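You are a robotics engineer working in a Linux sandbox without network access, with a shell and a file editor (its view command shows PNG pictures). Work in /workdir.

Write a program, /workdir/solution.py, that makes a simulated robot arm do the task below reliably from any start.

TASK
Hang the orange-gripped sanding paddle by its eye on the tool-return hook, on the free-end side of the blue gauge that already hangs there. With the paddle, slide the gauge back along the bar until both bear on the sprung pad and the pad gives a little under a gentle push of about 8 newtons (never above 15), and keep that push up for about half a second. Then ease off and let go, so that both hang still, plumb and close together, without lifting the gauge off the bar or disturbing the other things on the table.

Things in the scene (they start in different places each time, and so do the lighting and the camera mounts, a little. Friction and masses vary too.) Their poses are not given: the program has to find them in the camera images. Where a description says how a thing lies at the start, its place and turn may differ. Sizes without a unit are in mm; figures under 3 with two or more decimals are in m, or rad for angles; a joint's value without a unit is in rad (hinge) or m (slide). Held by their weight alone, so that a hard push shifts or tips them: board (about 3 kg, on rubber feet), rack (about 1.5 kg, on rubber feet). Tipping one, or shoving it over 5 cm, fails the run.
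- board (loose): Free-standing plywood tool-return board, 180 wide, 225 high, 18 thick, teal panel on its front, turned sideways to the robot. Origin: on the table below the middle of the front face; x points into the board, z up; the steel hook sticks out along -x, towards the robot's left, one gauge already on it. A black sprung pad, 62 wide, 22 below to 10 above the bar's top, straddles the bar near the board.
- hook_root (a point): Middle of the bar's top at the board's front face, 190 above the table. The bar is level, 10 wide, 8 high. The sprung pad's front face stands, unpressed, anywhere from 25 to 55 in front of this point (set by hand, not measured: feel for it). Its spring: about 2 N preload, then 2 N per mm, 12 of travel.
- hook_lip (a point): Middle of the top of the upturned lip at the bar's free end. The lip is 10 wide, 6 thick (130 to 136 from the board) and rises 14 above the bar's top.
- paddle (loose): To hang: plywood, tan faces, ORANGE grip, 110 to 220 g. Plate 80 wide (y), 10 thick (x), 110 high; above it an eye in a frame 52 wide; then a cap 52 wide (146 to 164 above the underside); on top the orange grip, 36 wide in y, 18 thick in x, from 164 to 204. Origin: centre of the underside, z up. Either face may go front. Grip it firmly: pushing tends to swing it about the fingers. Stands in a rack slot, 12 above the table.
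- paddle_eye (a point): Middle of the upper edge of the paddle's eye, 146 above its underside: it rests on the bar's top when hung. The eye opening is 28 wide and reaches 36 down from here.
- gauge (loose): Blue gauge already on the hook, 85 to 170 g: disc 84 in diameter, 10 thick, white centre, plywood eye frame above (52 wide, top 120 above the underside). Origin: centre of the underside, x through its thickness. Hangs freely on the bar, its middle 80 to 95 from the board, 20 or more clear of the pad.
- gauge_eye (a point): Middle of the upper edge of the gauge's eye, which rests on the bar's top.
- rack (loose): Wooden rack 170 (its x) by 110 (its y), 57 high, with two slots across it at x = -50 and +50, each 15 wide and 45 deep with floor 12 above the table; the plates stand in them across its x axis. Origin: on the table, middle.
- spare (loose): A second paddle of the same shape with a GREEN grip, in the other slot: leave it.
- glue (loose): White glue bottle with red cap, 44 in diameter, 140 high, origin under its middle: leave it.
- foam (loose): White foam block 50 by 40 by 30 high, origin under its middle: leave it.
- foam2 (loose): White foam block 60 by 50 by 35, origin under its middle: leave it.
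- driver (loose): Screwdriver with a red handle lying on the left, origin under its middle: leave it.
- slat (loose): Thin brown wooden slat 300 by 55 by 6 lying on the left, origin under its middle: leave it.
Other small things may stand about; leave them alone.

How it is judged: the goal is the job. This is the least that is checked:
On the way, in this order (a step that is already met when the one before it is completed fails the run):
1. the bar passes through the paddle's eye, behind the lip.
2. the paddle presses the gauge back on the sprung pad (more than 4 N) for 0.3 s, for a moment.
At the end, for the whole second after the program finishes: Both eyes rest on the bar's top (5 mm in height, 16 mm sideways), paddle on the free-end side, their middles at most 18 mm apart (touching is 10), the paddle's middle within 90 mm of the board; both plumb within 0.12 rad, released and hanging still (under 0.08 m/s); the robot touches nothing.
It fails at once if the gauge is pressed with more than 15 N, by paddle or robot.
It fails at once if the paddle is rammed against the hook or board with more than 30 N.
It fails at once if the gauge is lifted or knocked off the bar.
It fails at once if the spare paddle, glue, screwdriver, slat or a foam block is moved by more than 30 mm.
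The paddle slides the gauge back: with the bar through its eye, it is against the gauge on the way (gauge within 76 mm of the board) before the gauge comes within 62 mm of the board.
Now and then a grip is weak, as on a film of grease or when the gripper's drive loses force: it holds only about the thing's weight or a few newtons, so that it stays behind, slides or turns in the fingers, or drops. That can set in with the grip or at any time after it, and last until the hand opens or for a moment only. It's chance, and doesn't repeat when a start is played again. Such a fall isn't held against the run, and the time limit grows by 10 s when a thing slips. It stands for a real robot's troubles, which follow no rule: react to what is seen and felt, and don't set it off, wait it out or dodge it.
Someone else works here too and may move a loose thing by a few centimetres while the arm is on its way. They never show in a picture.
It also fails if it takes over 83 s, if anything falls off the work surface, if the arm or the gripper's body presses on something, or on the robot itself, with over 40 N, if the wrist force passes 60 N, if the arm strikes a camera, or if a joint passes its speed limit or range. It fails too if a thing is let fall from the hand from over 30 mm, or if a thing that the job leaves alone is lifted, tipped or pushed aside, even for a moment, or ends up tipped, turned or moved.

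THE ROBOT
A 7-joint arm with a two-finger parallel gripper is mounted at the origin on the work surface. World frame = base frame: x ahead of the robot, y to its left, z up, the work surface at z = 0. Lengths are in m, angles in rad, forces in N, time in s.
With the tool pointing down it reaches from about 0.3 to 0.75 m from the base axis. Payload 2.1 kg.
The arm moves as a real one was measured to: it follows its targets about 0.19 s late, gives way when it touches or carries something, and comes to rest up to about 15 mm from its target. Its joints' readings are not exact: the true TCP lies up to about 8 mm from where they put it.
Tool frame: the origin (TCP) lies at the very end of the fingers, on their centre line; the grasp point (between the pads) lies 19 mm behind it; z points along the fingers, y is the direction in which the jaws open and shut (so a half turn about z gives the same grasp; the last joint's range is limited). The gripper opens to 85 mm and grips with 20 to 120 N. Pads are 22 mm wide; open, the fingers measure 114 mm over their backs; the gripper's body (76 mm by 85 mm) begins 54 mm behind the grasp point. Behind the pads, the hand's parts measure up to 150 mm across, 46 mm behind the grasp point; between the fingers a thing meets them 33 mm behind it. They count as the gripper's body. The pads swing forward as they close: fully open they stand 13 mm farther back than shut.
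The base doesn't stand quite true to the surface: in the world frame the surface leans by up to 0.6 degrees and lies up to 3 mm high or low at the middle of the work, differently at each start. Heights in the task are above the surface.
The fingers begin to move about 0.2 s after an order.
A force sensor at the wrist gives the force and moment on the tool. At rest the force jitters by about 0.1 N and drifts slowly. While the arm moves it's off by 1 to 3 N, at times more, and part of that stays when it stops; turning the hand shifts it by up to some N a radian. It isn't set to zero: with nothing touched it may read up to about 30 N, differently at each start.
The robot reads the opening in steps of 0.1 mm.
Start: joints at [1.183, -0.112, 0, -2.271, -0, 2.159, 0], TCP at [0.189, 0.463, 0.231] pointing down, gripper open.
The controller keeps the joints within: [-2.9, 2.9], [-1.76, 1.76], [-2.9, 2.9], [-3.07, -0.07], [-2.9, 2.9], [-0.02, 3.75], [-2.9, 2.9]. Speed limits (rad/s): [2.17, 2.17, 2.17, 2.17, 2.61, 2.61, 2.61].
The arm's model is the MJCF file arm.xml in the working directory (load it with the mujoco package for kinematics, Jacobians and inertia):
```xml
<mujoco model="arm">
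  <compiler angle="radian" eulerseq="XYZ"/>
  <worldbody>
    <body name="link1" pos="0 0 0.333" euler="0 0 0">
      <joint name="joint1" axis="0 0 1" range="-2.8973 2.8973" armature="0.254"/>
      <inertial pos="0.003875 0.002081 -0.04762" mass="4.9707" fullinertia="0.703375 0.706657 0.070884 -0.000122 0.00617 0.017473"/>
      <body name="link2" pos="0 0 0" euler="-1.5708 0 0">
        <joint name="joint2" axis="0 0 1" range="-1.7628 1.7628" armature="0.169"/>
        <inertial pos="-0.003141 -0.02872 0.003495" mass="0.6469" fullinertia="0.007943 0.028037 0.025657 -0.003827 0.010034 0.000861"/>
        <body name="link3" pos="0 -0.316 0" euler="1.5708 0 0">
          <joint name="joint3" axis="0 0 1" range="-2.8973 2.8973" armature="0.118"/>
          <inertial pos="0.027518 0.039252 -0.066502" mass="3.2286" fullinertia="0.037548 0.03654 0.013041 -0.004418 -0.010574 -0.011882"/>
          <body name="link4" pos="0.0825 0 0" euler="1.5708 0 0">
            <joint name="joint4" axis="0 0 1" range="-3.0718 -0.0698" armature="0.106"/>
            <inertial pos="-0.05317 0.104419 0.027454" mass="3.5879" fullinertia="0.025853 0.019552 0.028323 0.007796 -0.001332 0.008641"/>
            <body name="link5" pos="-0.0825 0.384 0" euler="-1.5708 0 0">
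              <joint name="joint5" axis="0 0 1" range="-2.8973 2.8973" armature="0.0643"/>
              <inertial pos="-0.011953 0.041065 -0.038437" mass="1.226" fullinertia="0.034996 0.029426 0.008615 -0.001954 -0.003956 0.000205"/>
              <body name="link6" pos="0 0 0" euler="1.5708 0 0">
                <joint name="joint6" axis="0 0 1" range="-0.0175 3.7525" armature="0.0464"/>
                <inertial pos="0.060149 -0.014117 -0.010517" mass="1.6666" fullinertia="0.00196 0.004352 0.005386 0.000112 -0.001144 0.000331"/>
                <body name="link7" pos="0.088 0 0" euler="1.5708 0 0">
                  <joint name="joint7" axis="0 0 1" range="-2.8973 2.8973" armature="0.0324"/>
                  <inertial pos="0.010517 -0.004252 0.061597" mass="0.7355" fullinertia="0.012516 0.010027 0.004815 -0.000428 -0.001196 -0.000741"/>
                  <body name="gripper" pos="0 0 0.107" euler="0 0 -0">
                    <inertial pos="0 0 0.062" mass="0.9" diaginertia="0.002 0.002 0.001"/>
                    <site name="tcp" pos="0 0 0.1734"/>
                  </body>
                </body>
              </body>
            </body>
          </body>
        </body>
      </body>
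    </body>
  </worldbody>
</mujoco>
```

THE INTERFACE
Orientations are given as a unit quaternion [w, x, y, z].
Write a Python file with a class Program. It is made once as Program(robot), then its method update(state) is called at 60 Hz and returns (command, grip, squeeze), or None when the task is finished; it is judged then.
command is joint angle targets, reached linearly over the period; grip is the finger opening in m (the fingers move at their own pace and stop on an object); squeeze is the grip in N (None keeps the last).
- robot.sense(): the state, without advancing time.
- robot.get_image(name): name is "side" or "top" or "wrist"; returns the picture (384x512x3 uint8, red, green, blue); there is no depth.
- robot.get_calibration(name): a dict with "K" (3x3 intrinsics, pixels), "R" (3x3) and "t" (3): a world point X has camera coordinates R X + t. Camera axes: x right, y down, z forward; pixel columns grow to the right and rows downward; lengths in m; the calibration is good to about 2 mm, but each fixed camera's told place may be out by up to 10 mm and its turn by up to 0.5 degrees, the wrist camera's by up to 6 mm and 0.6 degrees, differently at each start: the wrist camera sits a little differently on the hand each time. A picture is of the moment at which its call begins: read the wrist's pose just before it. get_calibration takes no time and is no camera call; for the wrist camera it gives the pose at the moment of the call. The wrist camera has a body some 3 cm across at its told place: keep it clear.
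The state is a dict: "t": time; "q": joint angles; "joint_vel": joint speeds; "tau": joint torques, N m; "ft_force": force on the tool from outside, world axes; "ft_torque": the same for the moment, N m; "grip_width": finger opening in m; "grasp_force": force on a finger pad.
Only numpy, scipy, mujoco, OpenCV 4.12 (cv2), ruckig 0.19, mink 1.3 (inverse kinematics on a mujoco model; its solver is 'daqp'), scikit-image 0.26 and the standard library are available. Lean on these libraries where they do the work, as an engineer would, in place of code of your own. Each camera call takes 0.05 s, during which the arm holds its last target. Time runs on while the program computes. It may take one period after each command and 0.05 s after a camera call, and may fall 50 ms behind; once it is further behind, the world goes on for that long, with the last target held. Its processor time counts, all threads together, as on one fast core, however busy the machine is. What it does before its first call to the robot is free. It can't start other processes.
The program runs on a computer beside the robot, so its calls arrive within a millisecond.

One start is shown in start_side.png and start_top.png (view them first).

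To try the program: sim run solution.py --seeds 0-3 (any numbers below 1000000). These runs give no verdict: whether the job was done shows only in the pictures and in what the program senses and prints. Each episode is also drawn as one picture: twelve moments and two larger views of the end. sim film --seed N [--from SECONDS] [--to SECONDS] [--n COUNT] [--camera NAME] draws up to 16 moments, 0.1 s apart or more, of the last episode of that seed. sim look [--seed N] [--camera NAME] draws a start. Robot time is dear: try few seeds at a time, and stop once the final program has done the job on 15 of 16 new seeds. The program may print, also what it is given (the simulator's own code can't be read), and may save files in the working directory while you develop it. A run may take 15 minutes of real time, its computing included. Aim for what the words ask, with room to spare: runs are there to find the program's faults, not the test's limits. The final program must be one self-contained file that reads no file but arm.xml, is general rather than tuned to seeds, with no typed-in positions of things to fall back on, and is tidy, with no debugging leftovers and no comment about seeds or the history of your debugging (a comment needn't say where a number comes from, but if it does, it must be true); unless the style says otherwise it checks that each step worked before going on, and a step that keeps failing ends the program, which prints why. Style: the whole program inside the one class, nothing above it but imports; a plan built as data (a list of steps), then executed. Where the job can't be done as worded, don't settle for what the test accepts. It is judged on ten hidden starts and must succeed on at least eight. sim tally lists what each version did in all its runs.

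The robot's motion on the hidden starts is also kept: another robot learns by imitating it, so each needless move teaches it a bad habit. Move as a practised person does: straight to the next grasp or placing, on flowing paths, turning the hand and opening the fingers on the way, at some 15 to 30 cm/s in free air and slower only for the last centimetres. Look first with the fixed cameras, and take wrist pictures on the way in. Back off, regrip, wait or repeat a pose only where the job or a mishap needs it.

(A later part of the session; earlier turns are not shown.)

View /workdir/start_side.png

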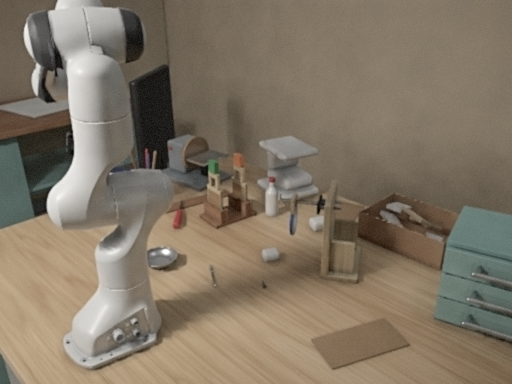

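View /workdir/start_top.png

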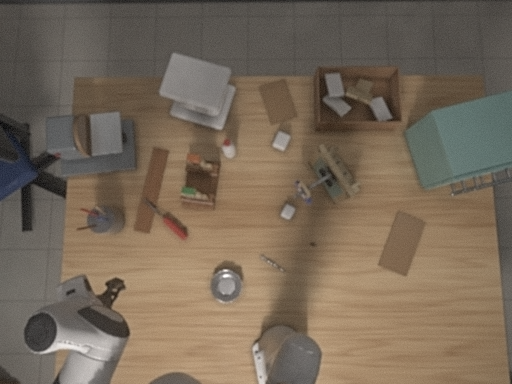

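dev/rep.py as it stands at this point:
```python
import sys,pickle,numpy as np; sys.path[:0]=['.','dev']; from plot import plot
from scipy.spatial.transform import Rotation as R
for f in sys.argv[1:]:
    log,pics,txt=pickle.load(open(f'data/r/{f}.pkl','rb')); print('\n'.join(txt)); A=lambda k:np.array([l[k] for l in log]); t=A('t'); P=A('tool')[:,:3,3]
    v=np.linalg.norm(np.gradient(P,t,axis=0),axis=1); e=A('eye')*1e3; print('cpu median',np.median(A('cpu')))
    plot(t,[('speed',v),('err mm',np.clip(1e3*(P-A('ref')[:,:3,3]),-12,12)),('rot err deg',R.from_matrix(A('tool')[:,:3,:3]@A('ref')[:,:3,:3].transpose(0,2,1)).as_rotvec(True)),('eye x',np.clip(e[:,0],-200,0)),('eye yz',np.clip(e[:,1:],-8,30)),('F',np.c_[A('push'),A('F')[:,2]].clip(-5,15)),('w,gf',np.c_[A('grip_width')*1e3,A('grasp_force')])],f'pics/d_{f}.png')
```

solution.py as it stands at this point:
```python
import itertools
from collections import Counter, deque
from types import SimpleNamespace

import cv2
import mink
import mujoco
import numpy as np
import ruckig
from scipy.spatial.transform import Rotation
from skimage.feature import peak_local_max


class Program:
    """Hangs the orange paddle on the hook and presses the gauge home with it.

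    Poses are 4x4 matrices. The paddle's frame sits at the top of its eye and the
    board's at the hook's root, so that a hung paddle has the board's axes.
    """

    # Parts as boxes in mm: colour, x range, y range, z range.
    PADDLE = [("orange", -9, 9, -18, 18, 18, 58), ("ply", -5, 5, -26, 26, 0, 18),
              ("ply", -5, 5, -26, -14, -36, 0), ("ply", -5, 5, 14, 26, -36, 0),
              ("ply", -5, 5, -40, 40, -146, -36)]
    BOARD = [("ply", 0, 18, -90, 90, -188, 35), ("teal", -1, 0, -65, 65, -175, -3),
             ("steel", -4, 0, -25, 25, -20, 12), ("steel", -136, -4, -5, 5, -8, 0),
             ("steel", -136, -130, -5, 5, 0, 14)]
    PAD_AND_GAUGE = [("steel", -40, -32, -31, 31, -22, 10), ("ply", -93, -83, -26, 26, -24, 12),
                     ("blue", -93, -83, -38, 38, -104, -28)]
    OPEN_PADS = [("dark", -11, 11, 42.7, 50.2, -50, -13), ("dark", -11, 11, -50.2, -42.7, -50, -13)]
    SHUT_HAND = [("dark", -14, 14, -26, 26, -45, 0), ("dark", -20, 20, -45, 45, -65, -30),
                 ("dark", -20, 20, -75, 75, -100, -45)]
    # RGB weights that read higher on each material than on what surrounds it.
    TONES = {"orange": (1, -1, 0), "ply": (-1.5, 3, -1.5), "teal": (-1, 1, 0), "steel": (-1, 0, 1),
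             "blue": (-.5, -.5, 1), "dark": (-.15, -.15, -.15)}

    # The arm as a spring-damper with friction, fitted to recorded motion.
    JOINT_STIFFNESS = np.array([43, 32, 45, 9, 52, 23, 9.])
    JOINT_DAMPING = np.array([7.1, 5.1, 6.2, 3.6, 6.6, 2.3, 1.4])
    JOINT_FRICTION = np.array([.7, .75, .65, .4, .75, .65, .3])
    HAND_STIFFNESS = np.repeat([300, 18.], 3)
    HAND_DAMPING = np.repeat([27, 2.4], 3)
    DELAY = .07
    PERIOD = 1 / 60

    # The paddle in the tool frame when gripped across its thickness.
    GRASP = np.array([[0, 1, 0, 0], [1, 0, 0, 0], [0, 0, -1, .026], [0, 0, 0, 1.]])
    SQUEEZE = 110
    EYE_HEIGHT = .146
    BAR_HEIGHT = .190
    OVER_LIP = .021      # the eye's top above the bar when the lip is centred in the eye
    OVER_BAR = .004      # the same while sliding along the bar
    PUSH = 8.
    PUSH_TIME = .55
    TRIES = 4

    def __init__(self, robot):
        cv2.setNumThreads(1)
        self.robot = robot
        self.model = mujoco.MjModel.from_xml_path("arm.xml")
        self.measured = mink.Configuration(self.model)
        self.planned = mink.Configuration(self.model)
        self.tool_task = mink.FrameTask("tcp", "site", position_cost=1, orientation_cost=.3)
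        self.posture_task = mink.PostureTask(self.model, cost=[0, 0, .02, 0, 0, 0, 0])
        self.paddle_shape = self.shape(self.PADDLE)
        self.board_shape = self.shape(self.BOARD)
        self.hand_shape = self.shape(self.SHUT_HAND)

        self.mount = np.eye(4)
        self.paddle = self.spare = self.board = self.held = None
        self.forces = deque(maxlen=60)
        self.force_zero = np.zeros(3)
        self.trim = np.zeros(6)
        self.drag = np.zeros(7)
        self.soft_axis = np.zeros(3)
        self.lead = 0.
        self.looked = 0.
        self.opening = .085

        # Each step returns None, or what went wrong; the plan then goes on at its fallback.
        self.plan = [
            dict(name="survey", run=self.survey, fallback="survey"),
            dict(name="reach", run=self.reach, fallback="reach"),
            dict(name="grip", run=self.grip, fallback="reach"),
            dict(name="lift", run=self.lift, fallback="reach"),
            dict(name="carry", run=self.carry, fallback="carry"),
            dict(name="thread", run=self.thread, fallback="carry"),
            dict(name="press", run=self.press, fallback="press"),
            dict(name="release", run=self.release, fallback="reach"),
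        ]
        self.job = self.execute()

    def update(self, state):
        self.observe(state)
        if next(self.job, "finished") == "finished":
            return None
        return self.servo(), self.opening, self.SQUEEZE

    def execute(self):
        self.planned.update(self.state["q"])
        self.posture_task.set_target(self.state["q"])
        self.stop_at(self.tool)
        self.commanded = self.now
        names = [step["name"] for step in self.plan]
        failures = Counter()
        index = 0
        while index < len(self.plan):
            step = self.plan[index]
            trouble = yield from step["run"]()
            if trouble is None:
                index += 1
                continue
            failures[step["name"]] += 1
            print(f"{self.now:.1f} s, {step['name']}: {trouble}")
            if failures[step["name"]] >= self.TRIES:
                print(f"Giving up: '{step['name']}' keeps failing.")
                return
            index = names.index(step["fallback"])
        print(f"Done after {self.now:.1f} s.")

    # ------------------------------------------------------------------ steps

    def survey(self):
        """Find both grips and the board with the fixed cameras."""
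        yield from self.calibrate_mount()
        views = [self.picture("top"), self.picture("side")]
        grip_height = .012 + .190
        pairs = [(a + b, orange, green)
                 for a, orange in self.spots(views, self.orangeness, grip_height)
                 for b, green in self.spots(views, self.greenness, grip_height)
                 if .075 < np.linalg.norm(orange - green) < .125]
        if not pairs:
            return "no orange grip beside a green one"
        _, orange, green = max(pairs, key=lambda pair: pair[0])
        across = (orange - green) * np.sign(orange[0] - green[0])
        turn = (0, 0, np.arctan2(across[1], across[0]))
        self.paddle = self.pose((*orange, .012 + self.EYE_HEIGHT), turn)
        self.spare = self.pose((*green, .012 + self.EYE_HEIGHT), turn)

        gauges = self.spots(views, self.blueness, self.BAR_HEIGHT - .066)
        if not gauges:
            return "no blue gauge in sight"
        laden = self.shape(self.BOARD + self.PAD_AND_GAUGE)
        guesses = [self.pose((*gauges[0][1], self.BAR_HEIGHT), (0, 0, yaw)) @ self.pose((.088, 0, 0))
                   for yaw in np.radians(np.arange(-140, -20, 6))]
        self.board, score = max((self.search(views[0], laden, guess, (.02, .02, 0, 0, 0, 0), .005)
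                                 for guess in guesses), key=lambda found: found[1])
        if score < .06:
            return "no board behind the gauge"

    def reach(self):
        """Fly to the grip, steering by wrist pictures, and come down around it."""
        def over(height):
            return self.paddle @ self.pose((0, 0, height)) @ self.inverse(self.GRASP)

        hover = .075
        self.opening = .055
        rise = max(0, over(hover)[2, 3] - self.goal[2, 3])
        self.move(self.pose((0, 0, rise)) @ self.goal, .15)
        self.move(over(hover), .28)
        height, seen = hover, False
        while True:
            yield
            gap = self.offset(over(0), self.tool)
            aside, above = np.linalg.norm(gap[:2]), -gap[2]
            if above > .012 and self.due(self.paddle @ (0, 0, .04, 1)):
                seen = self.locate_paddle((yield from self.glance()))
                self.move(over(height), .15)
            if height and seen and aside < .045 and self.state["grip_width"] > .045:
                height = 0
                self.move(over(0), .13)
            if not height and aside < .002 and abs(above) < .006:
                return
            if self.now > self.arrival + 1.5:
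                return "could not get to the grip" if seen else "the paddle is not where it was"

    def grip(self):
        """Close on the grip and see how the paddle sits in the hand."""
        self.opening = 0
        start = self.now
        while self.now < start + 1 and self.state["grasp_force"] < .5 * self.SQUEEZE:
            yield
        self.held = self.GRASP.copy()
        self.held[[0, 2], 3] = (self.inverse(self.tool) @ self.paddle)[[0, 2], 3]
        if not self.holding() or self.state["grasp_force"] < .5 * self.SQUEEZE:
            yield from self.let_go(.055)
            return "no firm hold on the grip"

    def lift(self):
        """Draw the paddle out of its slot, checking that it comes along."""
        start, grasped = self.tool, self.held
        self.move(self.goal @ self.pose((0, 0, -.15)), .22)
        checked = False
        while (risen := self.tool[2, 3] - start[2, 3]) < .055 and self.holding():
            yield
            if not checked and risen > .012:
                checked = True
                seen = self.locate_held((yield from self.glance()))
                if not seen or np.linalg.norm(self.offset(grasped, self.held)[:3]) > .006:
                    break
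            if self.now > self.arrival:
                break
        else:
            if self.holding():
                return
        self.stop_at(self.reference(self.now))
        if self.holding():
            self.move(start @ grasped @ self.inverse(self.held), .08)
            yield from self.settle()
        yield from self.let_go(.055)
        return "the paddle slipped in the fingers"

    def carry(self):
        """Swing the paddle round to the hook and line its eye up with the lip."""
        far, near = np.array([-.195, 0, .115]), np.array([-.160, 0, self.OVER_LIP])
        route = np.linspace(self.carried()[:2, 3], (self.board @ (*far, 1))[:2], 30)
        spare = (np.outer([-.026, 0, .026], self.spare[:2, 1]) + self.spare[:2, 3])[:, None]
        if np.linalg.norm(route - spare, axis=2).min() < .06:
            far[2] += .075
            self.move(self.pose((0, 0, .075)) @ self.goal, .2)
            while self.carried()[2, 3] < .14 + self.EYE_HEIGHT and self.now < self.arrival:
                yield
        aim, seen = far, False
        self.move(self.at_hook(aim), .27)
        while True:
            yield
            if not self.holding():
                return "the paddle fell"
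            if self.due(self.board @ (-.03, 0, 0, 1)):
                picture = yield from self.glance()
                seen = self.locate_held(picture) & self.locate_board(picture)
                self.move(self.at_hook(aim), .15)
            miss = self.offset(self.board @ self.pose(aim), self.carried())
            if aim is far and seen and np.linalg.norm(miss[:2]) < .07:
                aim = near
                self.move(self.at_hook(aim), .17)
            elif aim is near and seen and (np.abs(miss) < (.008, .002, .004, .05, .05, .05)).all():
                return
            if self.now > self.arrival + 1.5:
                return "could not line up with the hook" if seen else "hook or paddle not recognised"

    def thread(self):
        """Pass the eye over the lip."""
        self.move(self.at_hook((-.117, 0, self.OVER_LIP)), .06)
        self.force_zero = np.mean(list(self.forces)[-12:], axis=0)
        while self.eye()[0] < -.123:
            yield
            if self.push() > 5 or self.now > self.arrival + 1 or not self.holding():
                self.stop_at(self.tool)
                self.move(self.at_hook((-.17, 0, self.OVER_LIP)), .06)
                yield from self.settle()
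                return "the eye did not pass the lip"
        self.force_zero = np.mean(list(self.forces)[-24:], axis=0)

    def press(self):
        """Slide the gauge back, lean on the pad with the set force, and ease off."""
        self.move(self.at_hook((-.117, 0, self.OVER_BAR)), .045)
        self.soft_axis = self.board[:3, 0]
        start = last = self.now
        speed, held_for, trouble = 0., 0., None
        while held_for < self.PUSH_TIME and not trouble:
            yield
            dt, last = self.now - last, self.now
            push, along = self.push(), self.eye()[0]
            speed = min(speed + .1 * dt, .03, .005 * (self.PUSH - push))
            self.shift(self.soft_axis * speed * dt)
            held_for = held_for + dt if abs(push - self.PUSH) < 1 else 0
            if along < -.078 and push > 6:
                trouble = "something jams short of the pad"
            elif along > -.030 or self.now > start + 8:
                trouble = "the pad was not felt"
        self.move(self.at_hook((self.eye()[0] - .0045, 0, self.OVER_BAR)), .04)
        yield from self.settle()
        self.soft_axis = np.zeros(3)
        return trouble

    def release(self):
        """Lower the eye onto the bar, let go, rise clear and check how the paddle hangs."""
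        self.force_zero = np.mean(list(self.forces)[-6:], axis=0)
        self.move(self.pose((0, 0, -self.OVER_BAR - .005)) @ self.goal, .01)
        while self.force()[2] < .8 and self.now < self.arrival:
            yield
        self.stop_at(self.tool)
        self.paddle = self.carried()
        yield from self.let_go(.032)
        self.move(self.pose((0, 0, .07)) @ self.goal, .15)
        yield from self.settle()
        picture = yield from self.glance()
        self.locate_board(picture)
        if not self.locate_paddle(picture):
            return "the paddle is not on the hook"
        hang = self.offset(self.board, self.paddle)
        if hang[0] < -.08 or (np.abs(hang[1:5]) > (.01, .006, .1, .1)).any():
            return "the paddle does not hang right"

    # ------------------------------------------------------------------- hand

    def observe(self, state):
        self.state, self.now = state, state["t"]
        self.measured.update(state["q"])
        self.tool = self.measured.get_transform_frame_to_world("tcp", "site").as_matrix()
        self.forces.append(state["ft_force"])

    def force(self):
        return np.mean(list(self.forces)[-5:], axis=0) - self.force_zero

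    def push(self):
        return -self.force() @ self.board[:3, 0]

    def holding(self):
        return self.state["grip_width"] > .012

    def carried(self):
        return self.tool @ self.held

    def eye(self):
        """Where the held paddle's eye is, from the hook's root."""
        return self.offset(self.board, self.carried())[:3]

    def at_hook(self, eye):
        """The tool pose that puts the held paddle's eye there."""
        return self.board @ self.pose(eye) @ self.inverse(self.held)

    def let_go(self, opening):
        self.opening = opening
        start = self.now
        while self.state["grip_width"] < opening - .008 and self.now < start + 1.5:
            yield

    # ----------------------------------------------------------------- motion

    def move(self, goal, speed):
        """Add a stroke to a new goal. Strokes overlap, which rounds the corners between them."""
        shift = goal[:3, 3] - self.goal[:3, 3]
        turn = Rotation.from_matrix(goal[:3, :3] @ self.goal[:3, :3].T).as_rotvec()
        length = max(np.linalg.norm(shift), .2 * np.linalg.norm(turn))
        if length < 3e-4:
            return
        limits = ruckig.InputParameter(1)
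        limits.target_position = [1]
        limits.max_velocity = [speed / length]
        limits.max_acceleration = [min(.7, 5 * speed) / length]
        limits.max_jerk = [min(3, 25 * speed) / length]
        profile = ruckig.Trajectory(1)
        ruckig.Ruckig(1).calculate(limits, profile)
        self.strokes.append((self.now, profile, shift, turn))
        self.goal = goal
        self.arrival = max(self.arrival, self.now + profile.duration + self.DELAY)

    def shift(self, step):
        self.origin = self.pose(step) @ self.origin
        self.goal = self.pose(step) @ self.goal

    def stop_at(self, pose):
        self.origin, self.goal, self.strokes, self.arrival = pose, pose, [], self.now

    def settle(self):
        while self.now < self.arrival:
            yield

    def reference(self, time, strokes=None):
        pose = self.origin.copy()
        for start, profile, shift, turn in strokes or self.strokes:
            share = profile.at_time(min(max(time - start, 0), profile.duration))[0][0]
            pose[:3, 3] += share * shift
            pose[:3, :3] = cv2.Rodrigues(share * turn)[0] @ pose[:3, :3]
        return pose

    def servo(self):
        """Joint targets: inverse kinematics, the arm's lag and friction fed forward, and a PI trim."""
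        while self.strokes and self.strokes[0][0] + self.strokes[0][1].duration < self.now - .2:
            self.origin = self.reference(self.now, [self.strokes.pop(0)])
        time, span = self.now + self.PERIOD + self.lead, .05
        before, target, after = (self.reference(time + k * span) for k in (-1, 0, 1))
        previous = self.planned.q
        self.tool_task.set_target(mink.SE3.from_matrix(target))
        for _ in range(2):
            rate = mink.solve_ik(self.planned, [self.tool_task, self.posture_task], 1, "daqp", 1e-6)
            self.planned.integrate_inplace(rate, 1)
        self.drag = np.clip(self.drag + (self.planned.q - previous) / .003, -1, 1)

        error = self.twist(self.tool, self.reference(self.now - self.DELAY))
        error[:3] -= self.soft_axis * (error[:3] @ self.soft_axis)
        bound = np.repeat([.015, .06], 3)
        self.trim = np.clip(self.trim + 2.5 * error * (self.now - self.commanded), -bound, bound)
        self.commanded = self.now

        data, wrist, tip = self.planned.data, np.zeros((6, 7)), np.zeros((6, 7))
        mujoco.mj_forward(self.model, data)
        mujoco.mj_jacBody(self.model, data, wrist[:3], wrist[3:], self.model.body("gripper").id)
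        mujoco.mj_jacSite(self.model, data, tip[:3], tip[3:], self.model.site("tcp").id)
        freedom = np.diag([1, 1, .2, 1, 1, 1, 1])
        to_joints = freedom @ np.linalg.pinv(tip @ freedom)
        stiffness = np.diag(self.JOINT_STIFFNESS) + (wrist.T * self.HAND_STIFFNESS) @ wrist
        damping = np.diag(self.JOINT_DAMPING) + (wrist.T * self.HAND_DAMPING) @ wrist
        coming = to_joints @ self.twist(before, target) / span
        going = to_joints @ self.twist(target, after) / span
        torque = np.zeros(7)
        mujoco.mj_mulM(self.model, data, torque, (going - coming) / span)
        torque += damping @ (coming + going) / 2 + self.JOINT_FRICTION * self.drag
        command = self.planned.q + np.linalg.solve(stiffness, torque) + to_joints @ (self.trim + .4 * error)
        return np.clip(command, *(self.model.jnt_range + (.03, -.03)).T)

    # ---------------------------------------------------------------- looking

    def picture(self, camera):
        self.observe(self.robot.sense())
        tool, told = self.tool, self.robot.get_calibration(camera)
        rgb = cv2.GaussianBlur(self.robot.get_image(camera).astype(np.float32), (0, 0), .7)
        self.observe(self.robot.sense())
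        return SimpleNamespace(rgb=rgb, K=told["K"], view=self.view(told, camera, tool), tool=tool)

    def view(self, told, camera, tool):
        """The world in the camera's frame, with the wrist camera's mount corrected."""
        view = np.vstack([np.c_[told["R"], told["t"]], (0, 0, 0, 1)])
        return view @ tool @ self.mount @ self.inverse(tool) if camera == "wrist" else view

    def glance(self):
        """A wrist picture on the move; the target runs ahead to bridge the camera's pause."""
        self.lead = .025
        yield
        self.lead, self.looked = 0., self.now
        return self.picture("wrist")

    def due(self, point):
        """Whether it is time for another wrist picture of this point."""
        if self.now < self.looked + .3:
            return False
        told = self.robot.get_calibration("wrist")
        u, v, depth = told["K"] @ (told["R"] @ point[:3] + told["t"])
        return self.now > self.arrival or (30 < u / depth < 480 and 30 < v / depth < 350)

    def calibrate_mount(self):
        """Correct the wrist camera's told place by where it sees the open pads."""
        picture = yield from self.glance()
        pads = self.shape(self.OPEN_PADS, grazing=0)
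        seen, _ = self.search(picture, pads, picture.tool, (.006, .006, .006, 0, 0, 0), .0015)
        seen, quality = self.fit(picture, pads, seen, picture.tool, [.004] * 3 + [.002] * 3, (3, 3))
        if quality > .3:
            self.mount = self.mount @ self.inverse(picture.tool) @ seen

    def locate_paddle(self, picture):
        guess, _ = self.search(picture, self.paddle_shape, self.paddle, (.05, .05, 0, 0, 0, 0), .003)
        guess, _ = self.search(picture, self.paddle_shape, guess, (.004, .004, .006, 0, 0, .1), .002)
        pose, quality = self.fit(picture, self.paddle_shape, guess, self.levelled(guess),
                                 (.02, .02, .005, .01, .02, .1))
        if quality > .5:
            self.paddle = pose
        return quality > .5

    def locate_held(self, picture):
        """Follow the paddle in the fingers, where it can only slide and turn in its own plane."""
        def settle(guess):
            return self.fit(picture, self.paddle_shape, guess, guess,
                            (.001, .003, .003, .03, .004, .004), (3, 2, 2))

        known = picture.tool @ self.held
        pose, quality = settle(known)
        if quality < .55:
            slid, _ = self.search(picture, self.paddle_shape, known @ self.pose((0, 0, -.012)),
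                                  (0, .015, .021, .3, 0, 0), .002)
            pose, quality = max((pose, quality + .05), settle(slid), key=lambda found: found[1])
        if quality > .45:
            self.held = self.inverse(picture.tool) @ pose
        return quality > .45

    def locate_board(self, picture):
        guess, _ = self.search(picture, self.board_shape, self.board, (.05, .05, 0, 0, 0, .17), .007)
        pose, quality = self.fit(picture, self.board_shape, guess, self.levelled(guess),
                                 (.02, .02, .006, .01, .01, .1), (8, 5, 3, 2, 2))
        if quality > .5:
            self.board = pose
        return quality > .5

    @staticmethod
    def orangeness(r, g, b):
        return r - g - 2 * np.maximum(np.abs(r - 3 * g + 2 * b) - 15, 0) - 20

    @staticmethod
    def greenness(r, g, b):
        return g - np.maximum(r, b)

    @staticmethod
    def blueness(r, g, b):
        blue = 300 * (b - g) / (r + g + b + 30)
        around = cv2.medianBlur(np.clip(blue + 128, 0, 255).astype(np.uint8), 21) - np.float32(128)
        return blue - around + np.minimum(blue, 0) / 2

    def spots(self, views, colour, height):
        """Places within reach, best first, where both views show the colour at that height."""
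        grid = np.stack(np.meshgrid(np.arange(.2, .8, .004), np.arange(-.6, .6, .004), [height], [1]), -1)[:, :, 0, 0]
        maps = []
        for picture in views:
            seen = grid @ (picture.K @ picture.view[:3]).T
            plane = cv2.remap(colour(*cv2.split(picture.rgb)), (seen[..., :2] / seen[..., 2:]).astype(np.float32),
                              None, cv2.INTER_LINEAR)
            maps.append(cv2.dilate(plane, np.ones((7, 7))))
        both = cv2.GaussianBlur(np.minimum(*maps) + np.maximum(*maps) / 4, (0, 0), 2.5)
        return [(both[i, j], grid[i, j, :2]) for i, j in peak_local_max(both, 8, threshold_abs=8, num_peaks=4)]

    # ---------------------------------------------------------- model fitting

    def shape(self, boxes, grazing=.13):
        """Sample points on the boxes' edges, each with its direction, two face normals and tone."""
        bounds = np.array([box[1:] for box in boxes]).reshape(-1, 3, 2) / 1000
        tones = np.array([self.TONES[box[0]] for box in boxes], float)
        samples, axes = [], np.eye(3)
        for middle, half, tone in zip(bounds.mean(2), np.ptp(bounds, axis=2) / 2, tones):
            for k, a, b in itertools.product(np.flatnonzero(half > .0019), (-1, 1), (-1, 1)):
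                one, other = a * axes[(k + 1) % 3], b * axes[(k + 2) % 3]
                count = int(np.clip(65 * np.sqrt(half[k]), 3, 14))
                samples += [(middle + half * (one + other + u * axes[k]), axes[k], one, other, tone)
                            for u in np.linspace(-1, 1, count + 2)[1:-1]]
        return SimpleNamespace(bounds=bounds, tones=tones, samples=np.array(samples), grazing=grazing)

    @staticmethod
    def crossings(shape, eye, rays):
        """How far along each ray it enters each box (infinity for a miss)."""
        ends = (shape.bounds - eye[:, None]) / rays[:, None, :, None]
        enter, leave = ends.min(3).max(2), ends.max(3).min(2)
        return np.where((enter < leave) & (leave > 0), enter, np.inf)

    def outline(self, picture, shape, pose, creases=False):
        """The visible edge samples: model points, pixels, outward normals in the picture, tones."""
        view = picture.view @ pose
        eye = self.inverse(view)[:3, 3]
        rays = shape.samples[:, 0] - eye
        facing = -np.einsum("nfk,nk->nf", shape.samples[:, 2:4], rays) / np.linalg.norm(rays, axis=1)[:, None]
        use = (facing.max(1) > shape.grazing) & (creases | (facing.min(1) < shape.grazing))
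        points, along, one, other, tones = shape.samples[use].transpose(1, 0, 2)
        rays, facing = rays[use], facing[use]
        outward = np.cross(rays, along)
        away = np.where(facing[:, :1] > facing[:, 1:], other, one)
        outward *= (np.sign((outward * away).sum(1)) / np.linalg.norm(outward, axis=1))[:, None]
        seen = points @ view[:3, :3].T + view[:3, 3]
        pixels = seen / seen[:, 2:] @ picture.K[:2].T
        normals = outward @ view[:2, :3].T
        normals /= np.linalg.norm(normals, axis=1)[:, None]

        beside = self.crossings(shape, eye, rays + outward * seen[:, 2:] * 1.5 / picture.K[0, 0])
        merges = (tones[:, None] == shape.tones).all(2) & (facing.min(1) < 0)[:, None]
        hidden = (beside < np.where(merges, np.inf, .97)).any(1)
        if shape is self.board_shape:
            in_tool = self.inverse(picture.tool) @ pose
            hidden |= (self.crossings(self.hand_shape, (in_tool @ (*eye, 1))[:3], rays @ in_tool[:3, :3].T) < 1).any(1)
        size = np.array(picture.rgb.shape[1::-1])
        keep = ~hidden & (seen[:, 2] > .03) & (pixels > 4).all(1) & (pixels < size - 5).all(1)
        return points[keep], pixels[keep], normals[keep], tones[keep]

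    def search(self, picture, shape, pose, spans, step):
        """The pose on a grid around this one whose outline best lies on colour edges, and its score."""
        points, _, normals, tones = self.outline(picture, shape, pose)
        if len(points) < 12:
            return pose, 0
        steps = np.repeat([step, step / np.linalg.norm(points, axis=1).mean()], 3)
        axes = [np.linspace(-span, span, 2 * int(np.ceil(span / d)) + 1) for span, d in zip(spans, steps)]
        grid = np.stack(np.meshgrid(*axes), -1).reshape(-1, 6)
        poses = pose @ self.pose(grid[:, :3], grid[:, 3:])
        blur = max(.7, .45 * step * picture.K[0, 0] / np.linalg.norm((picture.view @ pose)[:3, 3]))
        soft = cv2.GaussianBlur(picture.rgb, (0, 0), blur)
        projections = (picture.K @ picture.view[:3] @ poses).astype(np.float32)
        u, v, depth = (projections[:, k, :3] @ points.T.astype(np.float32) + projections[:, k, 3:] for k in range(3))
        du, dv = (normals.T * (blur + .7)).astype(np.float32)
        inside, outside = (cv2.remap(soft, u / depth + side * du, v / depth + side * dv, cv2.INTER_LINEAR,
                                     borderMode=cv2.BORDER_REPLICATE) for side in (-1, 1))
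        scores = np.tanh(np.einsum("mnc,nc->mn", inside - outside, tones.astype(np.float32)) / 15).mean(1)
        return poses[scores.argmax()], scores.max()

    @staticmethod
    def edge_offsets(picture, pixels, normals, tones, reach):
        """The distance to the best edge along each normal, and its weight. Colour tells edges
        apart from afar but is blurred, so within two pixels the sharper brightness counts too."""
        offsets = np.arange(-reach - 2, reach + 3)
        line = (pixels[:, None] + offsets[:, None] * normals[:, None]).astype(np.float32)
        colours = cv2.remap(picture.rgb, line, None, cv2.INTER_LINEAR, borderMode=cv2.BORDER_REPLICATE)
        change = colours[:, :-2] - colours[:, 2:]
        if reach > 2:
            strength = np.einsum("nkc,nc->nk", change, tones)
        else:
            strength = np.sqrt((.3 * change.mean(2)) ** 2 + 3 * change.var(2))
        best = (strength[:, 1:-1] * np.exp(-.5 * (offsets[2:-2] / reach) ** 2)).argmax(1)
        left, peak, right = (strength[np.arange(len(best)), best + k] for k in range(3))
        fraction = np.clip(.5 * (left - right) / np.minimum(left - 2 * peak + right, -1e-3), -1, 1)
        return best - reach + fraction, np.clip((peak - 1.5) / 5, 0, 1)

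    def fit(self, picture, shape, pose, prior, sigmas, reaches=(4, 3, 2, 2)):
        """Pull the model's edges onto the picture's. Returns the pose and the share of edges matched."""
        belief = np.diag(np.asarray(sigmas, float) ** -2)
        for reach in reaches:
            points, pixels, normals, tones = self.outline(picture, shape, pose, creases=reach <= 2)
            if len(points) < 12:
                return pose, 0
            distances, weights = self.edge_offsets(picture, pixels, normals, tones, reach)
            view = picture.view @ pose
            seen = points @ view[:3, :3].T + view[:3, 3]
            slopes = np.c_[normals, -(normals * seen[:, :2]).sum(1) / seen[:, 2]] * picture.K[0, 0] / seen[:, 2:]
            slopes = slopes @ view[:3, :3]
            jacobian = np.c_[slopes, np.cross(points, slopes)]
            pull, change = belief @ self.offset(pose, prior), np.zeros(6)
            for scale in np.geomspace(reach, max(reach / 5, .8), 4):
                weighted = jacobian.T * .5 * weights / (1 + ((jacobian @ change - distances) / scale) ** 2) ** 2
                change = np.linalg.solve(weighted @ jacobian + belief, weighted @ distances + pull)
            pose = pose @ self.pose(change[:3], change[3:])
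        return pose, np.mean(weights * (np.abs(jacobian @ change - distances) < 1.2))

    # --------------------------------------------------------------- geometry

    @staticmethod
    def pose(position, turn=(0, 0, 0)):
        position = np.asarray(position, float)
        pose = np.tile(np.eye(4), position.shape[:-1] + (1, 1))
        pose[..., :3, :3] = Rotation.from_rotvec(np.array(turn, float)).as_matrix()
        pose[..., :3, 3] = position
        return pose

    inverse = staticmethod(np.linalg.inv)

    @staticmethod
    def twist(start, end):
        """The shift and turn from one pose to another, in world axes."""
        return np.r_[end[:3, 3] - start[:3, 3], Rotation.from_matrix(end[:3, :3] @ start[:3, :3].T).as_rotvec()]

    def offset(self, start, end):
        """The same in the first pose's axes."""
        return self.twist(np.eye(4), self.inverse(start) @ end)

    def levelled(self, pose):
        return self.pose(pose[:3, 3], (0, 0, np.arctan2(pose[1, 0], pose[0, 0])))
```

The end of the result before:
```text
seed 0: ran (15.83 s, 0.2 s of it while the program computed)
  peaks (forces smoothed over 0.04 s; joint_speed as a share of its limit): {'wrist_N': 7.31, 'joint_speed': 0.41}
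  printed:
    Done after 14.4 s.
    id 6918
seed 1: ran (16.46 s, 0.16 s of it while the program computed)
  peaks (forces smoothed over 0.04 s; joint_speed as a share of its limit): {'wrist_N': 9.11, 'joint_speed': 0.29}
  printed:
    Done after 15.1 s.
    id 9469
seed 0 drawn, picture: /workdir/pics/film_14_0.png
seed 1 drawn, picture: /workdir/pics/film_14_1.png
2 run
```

```bash
cd /workdir; python dev/rep.py 6918 9469
```

View /workdir/pics/d_6918.png

View /workdir/pics/film_14_1.png

```text
0.00 STEP survey
0.17 STEP reach
1.26    paddle True [0.68] [531.5, 318.8, 167.8, 0.1, -0.6, 16.2] 17ms
1.57    paddle True [0.73] [531.0, 317.9, 164.7, 0.1, -1.1, 16.0] 19ms
1.89    paddle True [0.9] [530.6, 317.5, 164.5, -0.0, -1.2, 16.9] 14ms
2.21    paddle True [0.71] [529.8, 317.6, 163.9, 0.0, -0.9, 16.4] 17ms
2.52    paddle True [0.7] [528.6, 318.3, 163.3, 0.2, -0.7, 16.6] 18ms
2.59 STEP grip
3.06 STEP lift
3.52    held   True [0.64] [1.2, 0.1, 23.7, -179.7, 0.1, 90.0] 4ms
3.66 STEP carry
4.96    held   True [0.71] [1.6, 0.2, 24.2, -180.0, 0.3, 89.9] 0ms
4.96    board  True [0.64] [560.6, -160.5, 192.9, 0.3, -0.6, -85.5] 23ms
5.28    held   True [0.76] [1.7, 0.1, 24.6, 179.8, 0.5, 89.9] 2ms
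5.28    board  True [0.71] [558.2, -160.4, 196.0, 0.7, -0.8, -86.1] 28ms
5.59    held   True [0.76] [1.8, 0.1, 24.6, 179.8, 0.6, 89.9] 0ms
5.59    board  True [0.7] [557.7, -159.7, 196.1, 0.5, -1.0, -86.1] 23ms
5.91    held   True [0.76] [1.9, 0.1, 24.9, 179.6, 0.7, 89.9] 2ms
5.91    board  True [0.73] [557.4, -158.7, 195.9, 0.6, -1.0, -86.0] 24ms
6.01 STEP thread
6.91 STEP press
12.24 STEP release
14.44    board  True [0.81] [557.0, -159.9, 193.4, 0.2, -0.2, -85.9] 21ms
14.44    paddle True [0.86] [553.0, -102.9, 191.1, 0.1, -0.6, -85.8] 23ms
14.44 mount [1.9, -3.1, -3.0, -0.0, 0.0, -0.0]
cpu median 0.00016164600000001528
0.00 STEP survey
0.17 STEP reach
1.43    paddle True [0.66] [502.1, 171.9, 162.8, 0.2, 0.4, -14.1] 17ms
1.74    paddle True [0.73] [502.9, 170.4, 161.4, 0.2, -1.7, -14.5] 19ms
2.06    paddle True [0.9] [502.0, 170.6, 158.8, -0.3, -0.2, -13.5] 11ms
2.38    paddle True [0.72] [501.4, 171.2, 157.9, -0.3, -0.3, -12.8] 14ms
2.69    paddle True [0.74] [501.0, 171.5, 158.1, -0.6, -0.5, -13.2] 15ms
2.76 STEP grip
3.23 STEP lift
3.69    held   True [0.68] [-1.6, 0.2, 22.7, -179.5, 0.0, 90.0] 2ms
3.83 STEP carry
4.92    held   True [0.69] [-1.2, 0.0, 23.9, -179.9, 0.0, 90.0] 3ms
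4.92    board  False [0.2] [569.5, -258.9, 190.0, 0.0, 0.0, -50.0] 23ms
5.24    held   True [0.72] [-1.2, 0.1, 24.1, -179.9, 0.1, 90.0] 4ms
5.24    board  True [0.8] [583.2, -287.0, 193.2, -0.2, -0.8, -59.3] 28ms
5.56    held   True [0.75] [-1.1, 0.1, 24.1, -179.9, 0.1, 90.0] 4ms
5.56    board  True [0.8] [582.9, -286.9, 193.1, -0.4, -1.0, -59.5] 23ms
5.88    held   True [0.74] [-1.1, 0.1, 23.9, -179.8, 0.2, 90.0] 2ms
5.88    board  True [0.78] [582.5, -285.9, 193.3, -0.3, -1.1, -59.5] 23ms
6.19    held   True [0.73] [-1.0, 0.1, 24.2, -180.0, 0.3, 90.0] 3ms
6.19    board  True [0.78] [582.6, -285.1, 193.2, -0.4, -1.1, -59.3] 20ms
6.21 STEP thread
7.11 STEP press
12.96 STEP release
15.09    board  True [0.7] [582.2, -286.4, 191.8, 0.1, -0.1, -58.8] 13ms
15.09    paddle True [0.84] [554.8, -236.0, 190.3, -0.3, -0.6, -59.3] 15ms
15.09 mount [1.6, 2.6, -2.1, -0.0, -0.0, -0.0]
cpu median 0.0002553585000000247
```

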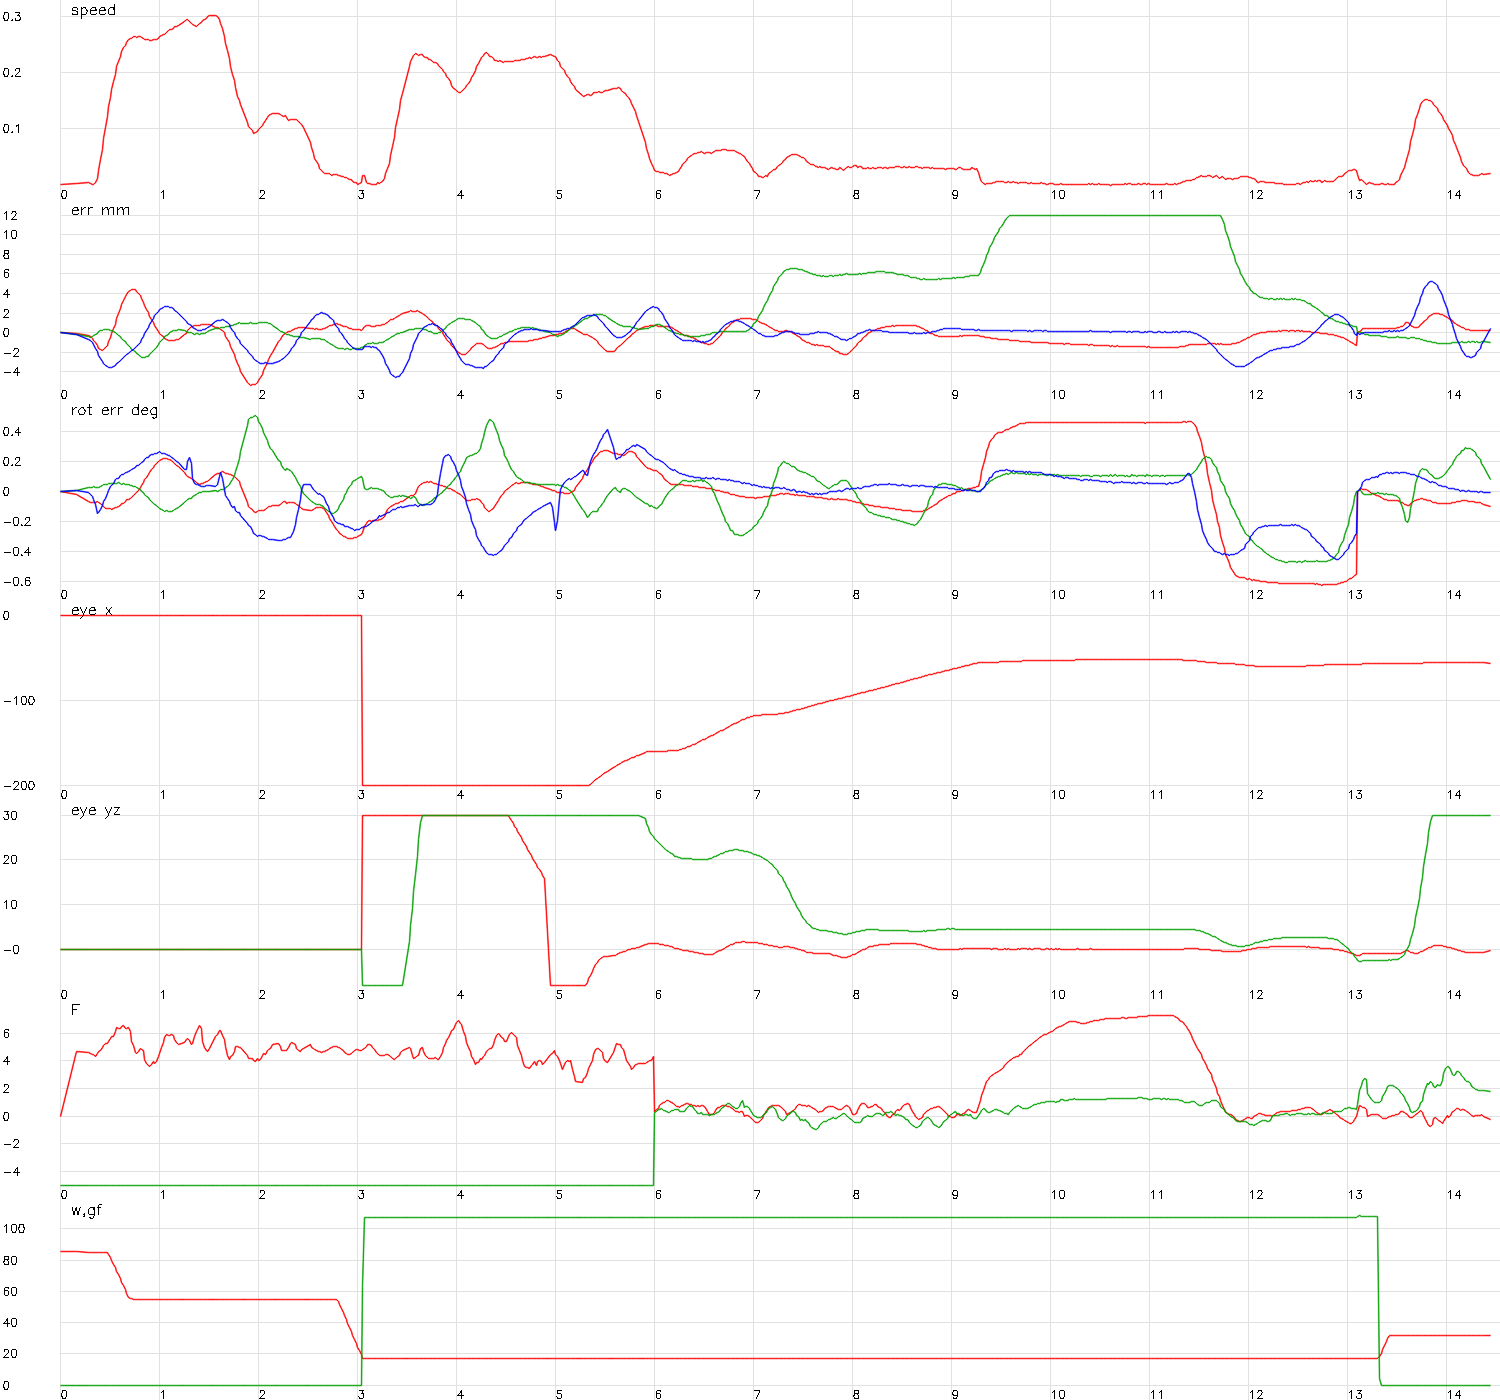

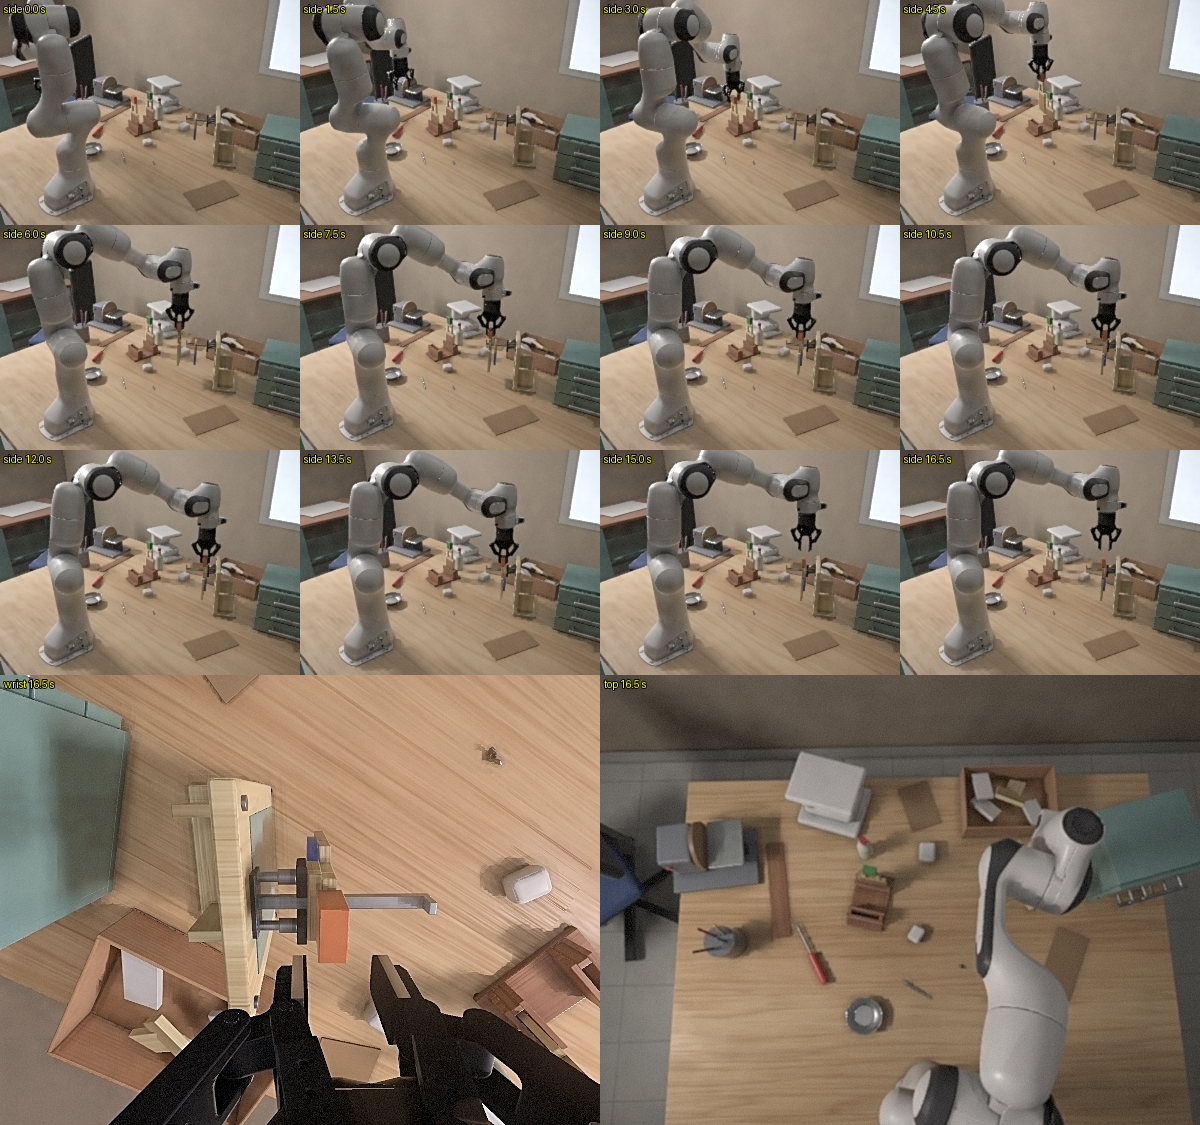

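```bash
cd /workdir; cat > dev/bundle.py <<'E'
import sys,pickle,glob,numpy as np; sys.path[:0]=['.','dev']
from solution import Program; from types import SimpleNamespace as NS
from scipy.optimize import least_squares
np.set_printoptions(precision=2,suppress=True,linewidth=160)
S=Program(None); obs=[]
for f in glob.glob('data/r/*.pkl'):
    log,pics,txt=pickle.load(open(f,'rb'))
    for p in pics:
        for n,T,q in p['fits']:
            if n=='board' and q>.6: obs.append([NS(rgb=p['rgb'].astype('f4'),K=p['K'],view=p['view'],tool=p['tool']),T])
obs=obs[:40]
def boxes(p): return [("ply",0,18,-90,90,p[0],35),("teal",-p[1],0,-p[2],p[2],p[3],p[4]),("steel",-p[5],0,-p[6],p[6],p[7],p[8])]+Program.BOARD[3:]
B=Program.BOARD; p0=np.array([B[0][5],-B[1][1],B[1][4],B[1][5],B[1][6],-B[2][1],B[2][4],B[2][5],B[2][6],0.]); p=p0.copy()
for it in range(4):
    sh=S.board_shape=S.shape(boxes(p)); M=[]
    dP=[(S.shape(boxes(p+.01*e)).samples[:,0]-sh.samples[:,0])/.01 for e in np.eye(10)[:9]]
    for o in obs:
        P,uv,n,tone=S.outline(o[0],sh,o[1],True); d,w=S.edge_offsets(o[0],uv,n,tone,2); idx=np.abs(P[:,None]-sh.samples[None,:,0]).sum(2).argmin(1)
        M.append((P,np.array(dP)[:,idx],uv+n*d[:,None],n,w))
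    def res(x):
        R=[]
        for k,(o,(P,D,uv,n,w)) in enumerate(zip(obs,M)):
            V=o[0].view@o[1]@S.pose(x[10+6*k:13+6*k]*1e-3,x[13+6*k:16+6*k]*1e-2); X=(P+np.tensordot(x[:9]-p[:9],D,1))@V[:3,:3].T+V[:3,3]; m=X[:,:2]/X[:,2:]; m=m*(1+float(sys.argv[1])*x[9]*.01*(m**2).sum(1))[:,None]
            R.append(w*((np.c_[m,np.ones(len(m))]@o[0].K[:2].T-uv)*n).sum(1))
        return np.concatenate(R+[(x[:10]-p0)*.1])
    r=least_squares(res,np.r_[p,np.zeros(6*len(obs))],loss='cauchy',f_scale=.5,max_nfev=12); p=r.x[:10]
    for k,o in enumerate(obs): o[1]=o[1]@S.pose(r.x[10+6*k:13+6*k]*1e-3,r.x[13+6*k:16+6*k]*1e-2)
print(p,r.cost)
for o in obs: print(S.twist(np.eye(4),o[1])[:3]*1e3,(o[1]@(-.133,0,0,1))[:3]*1e3,np.degrees(S.offset(S.levelled(o[1]),o[1])[3:5]))
E
export OMP_NUM_THREADS=1; python dev/bundle.py 0 & python dev/bundle.py 1 > /tmp/b1; wait; cat /tmp/b1
```

```text
[-178.05    0.29   65.79 -177.2    -2.92    3.87   25.27  -16.85   12.6    -0.  ] 222.37968105120623
[ 560.05 -160.41  193.6 ] [550.1  -27.8  191.52] [ 0.71 -0.89]
[ 558.71 -160.78  195.36] [549.49 -28.12 192.93] [ 1.18 -1.05]
[ 558.21 -160.22  195.33] [548.88 -27.58 192.8 ] [ 0.9  -1.09]
[ 557.81 -158.75  195.57] [548.51 -26.11 192.87] [ 0.8  -1.16]
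[ 558.05 -159.84  191.3 ] [547.62 -27.26 192.55] [2.26 0.54]
[ 583.67 -287.05  192.23] [ 515.89 -172.64  190.  ] [-0.1  -0.96]
[ 583.09 -286.74  192.85] [ 515.49 -172.23  190.27] [-0.26 -1.11]
[ 582.66 -285.75  193.13] [ 514.94 -171.31  190.43] [-0.23 -1.17]
[ 582.81 -284.99  192.92] [ 514.81 -170.72  190.26] [-0.26 -1.15]
[ 582.18 -286.16  191.4 ] [ 513.34 -172.37  191.15] [-0.67 -0.11]
[-178.09    0.15   65.84 -177.53   -2.91    2.34   25.58  -19.1    12.96    0.39] 218.88814585233112
[ 559.93 -160.01  194.4 ] [549.8  -27.4  192.56] [ 0.73 -0.79]
[ 559.18 -160.88  194.38] [549.87 -28.23 191.9 ] [ 1.11 -1.07]
[ 558.62 -160.31  194.57] [549.19 -27.67 191.99] [ 0.85 -1.11]
[ 558.13 -158.77  195.02] [548.81 -26.12 192.24] [ 0.71 -1.2 ]
[ 558.06 -159.72  190.88] [547.61 -27.15 192.76] [2.08 0.81]
[ 583.99 -286.8   191.49] [ 516.13 -172.43  189.14] [-0.15 -1.01]
[ 583.52 -286.62  192.01] [ 515.82 -172.17  189.39] [-0.34 -1.13]
[ 582.92 -285.59  192.69] [ 515.08 -171.23  189.93] [-0.29 -1.19]
[ 583.08 -284.88  192.36] [ 515.04 -170.63  189.64] [-0.34 -1.17]
[ 582.38 -285.73  190.99] [ 513.31 -172.07  190.4 ] [-1.05 -0.26]
```

```bash
cd /workdir; python - <<'E'
s=open('solution.py').read()
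def rep(a,b):
    global s
    assert s.count(a)==1,(a,s.count(a)); s=s.replace(a,b)
rep('''("ply", 0, 18, -90, 90, -188, 35), ("teal", -1, 0, -65, 65, -175, -3),
             ("steel", -4, 0, -25, 25, -20, 12)''','''("ply", 0, 18, -90, 90, -178, 35), ("teal", -.4, 0, -66, 66, -177, -3),
             ("steel", -4, 0, -25, 25, -17, 13)''')
rep("OVER_LIP = .021 ","OVER_LIP = .020 ")
rep("(np.abs(miss) < (.008, .002, .004, .05, .05, .05)).all():","(np.abs(miss) < (.012, .003, .012, .05, .05, .05)).all():")
rep('''        self.force_zero = np.mean(list(self.forces)[-12:], axis=0)
        while self.eye()[0] < -.123:
            yield
            if self.push() > 5 or self.now > self.arrival + 1 or not self.holding():''','''        self.zero_force(30)
        while (eye := self.eye())[0] < -.123:
            yield
            astray = -.146 < eye[0] < -.14 and np.abs(eye[1:] - (0, self.OVER_LIP)).max() > .005
            if astray or self.push() > 5 or self.now > self.arrival + 1 or not self.holding():''')
rep("        self.force_zero = np.mean(list(self.forces)[-24:], axis=0)\n","        self.zero_force(30)\n")
rep("self.force_zero = np.mean(list(self.forces)[-6:], axis=0)","self.zero_force(6)")
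rep("    def push(self):","    def zero_force(self, samples):\n        self.force_zero = np.mean(list(self.forces)[-samples:], axis=0)\n\n    def push(self):")
rep("speed = min(speed + .1 * dt, .03, .005 * (self.PUSH - push))","lacking = self.PUSH - push\n            speed = min(speed + .25 * dt, .04, .005 * lacking + .004 * np.clip(lacking / .5, -1, 1))")
rep("abs(push - self.PUSH) < 1 else","abs(lacking) < .7 else")
rep("PUSH_TIME = .55","PUSH_TIME = .5")
open('solution.py','w').write(s)
E
sim run dev/run.py --seeds 2-11
```

```text
seed 2: ran (14.92 s, 0.18 s of it while the program computed)
  peaks (forces smoothed over 0.04 s; joint_speed as a share of its limit): {'wrist_N': 7.84, 'joint_speed': 0.41}
  printed:
    Done after 13.5 s.
    id 5611
seed 3: ran (14.1 s, 0.2 s of it while the program computed)
  peaks (forces smoothed over 0.04 s; joint_speed as a share of its limit): {'wrist_N': 7.5, 'joint_speed': 0.3}
  printed:
    Done after 12.7 s.
    id 7634
seed 4: ran (8.61 s, 0.16 s of it while the program computed)
  peaks (forces smoothed over 0.04 s; joint_speed as a share of its limit): {'wrist_N': 25.21, 'joint_speed': 0.33}
  printed:
    4.8 s, lift: the paddle slipped in the fingers
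    7.3 s, reach: the paddle is not where it was
    7.3 s, reach: the paddle is not where it was
    7.3 s, reach: the paddle is not where it was
    7.3 s, reach: the paddle is not where it was
    Giving up: 'reach' keeps failing.
    id 8156
seed 5: ran (14.49 s, 0.16 s of it while the program computed)
  peaks (forces smoothed over 0.04 s; joint_speed as a share of its limit): {'wrist_N': 7.98, 'joint_speed': 0.39}
  printed:
    Done after 13.1 s.
    id 7512
seed 6: ran (14.65 s, 0.18 s of it while the program computed)
  peaks (forces smoothed over 0.04 s; joint_speed as a share of its limit): {'wrist_N': 8.52, 'joint_speed': 0.45}
  printed:
    Done after 13.3 s.
    id 5329
seed 7: ran (22.0 s, 0.15 s of it while the program computed)
  peaks (forces smoothed over 0.04 s; joint_speed as a share of its limit): {'wrist_N': 30.7, 'joint_speed': 0.44}
  printed:
    13.4 s, release: the paddle does not hang right
    20.6 s, carry: hook or paddle not recognised
    20.6 s, carry: hook or paddle not recognised
    20.6 s, carry: hook or paddle not recognised
    20.6 s, carry: hook or paddle not recognised
    Giving up: 'carry' keeps failing.
    id 7331
seed 8: ran (20.88 s, 0.08 s of it while the program computed)
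  peaks (forces smoothed over 0.04 s; joint_speed as a share of its limit): {'wrist_N': 28.48, 'joint_speed': 0.31}
  printed:
    13.7 s, release: the paddle does not hang right
    19.5 s, carry: hook or paddle not recognised
    19.6 s, carry: hook or paddle not recognised
    19.6 s, carry: hook or paddle not recognised
    19.6 s, carry: hook or paddle not recognised
    Giving up: 'carry' keeps failing.
    id 4010
seed 9: ran (31.62 s, 0.17 s of it while the program computed)
  peaks (forces smoothed over 0.04 s; joint_speed as a share of its limit): {'wrist_N': 28.46, 'joint_speed': 0.47}
  printed:
    15.0 s, release: the paddle does not hang right
    30.2 s, carry: hook or paddle not recognised
    30.2 s, carry: hook or paddle not recognised
    30.2 s, carry: hook or paddle not recognised
    30.3 s, carry: hook or paddle not recognised
    Giving up: 'carry' keeps failing.
    id 8826
seed 10: ran (14.67 s, 0.17 s of it while the program computed)
  peaks (forces smoothed over 0.04 s; joint_speed as a share of its limit): {'wrist_N': 7.97, 'joint_speed': 0.34}
  printed:
    Done after 13.3 s.
    id 4934
seed 11: ran (14.37 s, 0.16 s of it while the program computed)
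  peaks (forces smoothed over 0.04 s; joint_speed as a share of its limit): {'wrist_N': 7.97, 'joint_speed': 0.39}
  printed:
    Done after 13.0 s.
    id 9055
seed 2 drawn, picture: /workdir/pics/film_24_2.png
seed 3 drawn, picture: /workdir/pics/film_24_3.png
seed 4 drawn, picture: /workdir/pics/film_24_4.png
seed 5 drawn, picture: /workdir/pics/film_24_5.png
seed 6 drawn, picture: /workdir/pics/film_24_6.png
seed 7 drawn, picture: /workdir/pics/film_24_7.png
seed 8 drawn, picture: /workdir/pics/film_24_8.png
seed 9 drawn, picture: /workdir/pics/film_24_9.png
seed 10 drawn, picture: /workdir/pics/film_24_10.png
seed 11 drawn, picture: /workdir/pics/film_24_11.png
10 run
```

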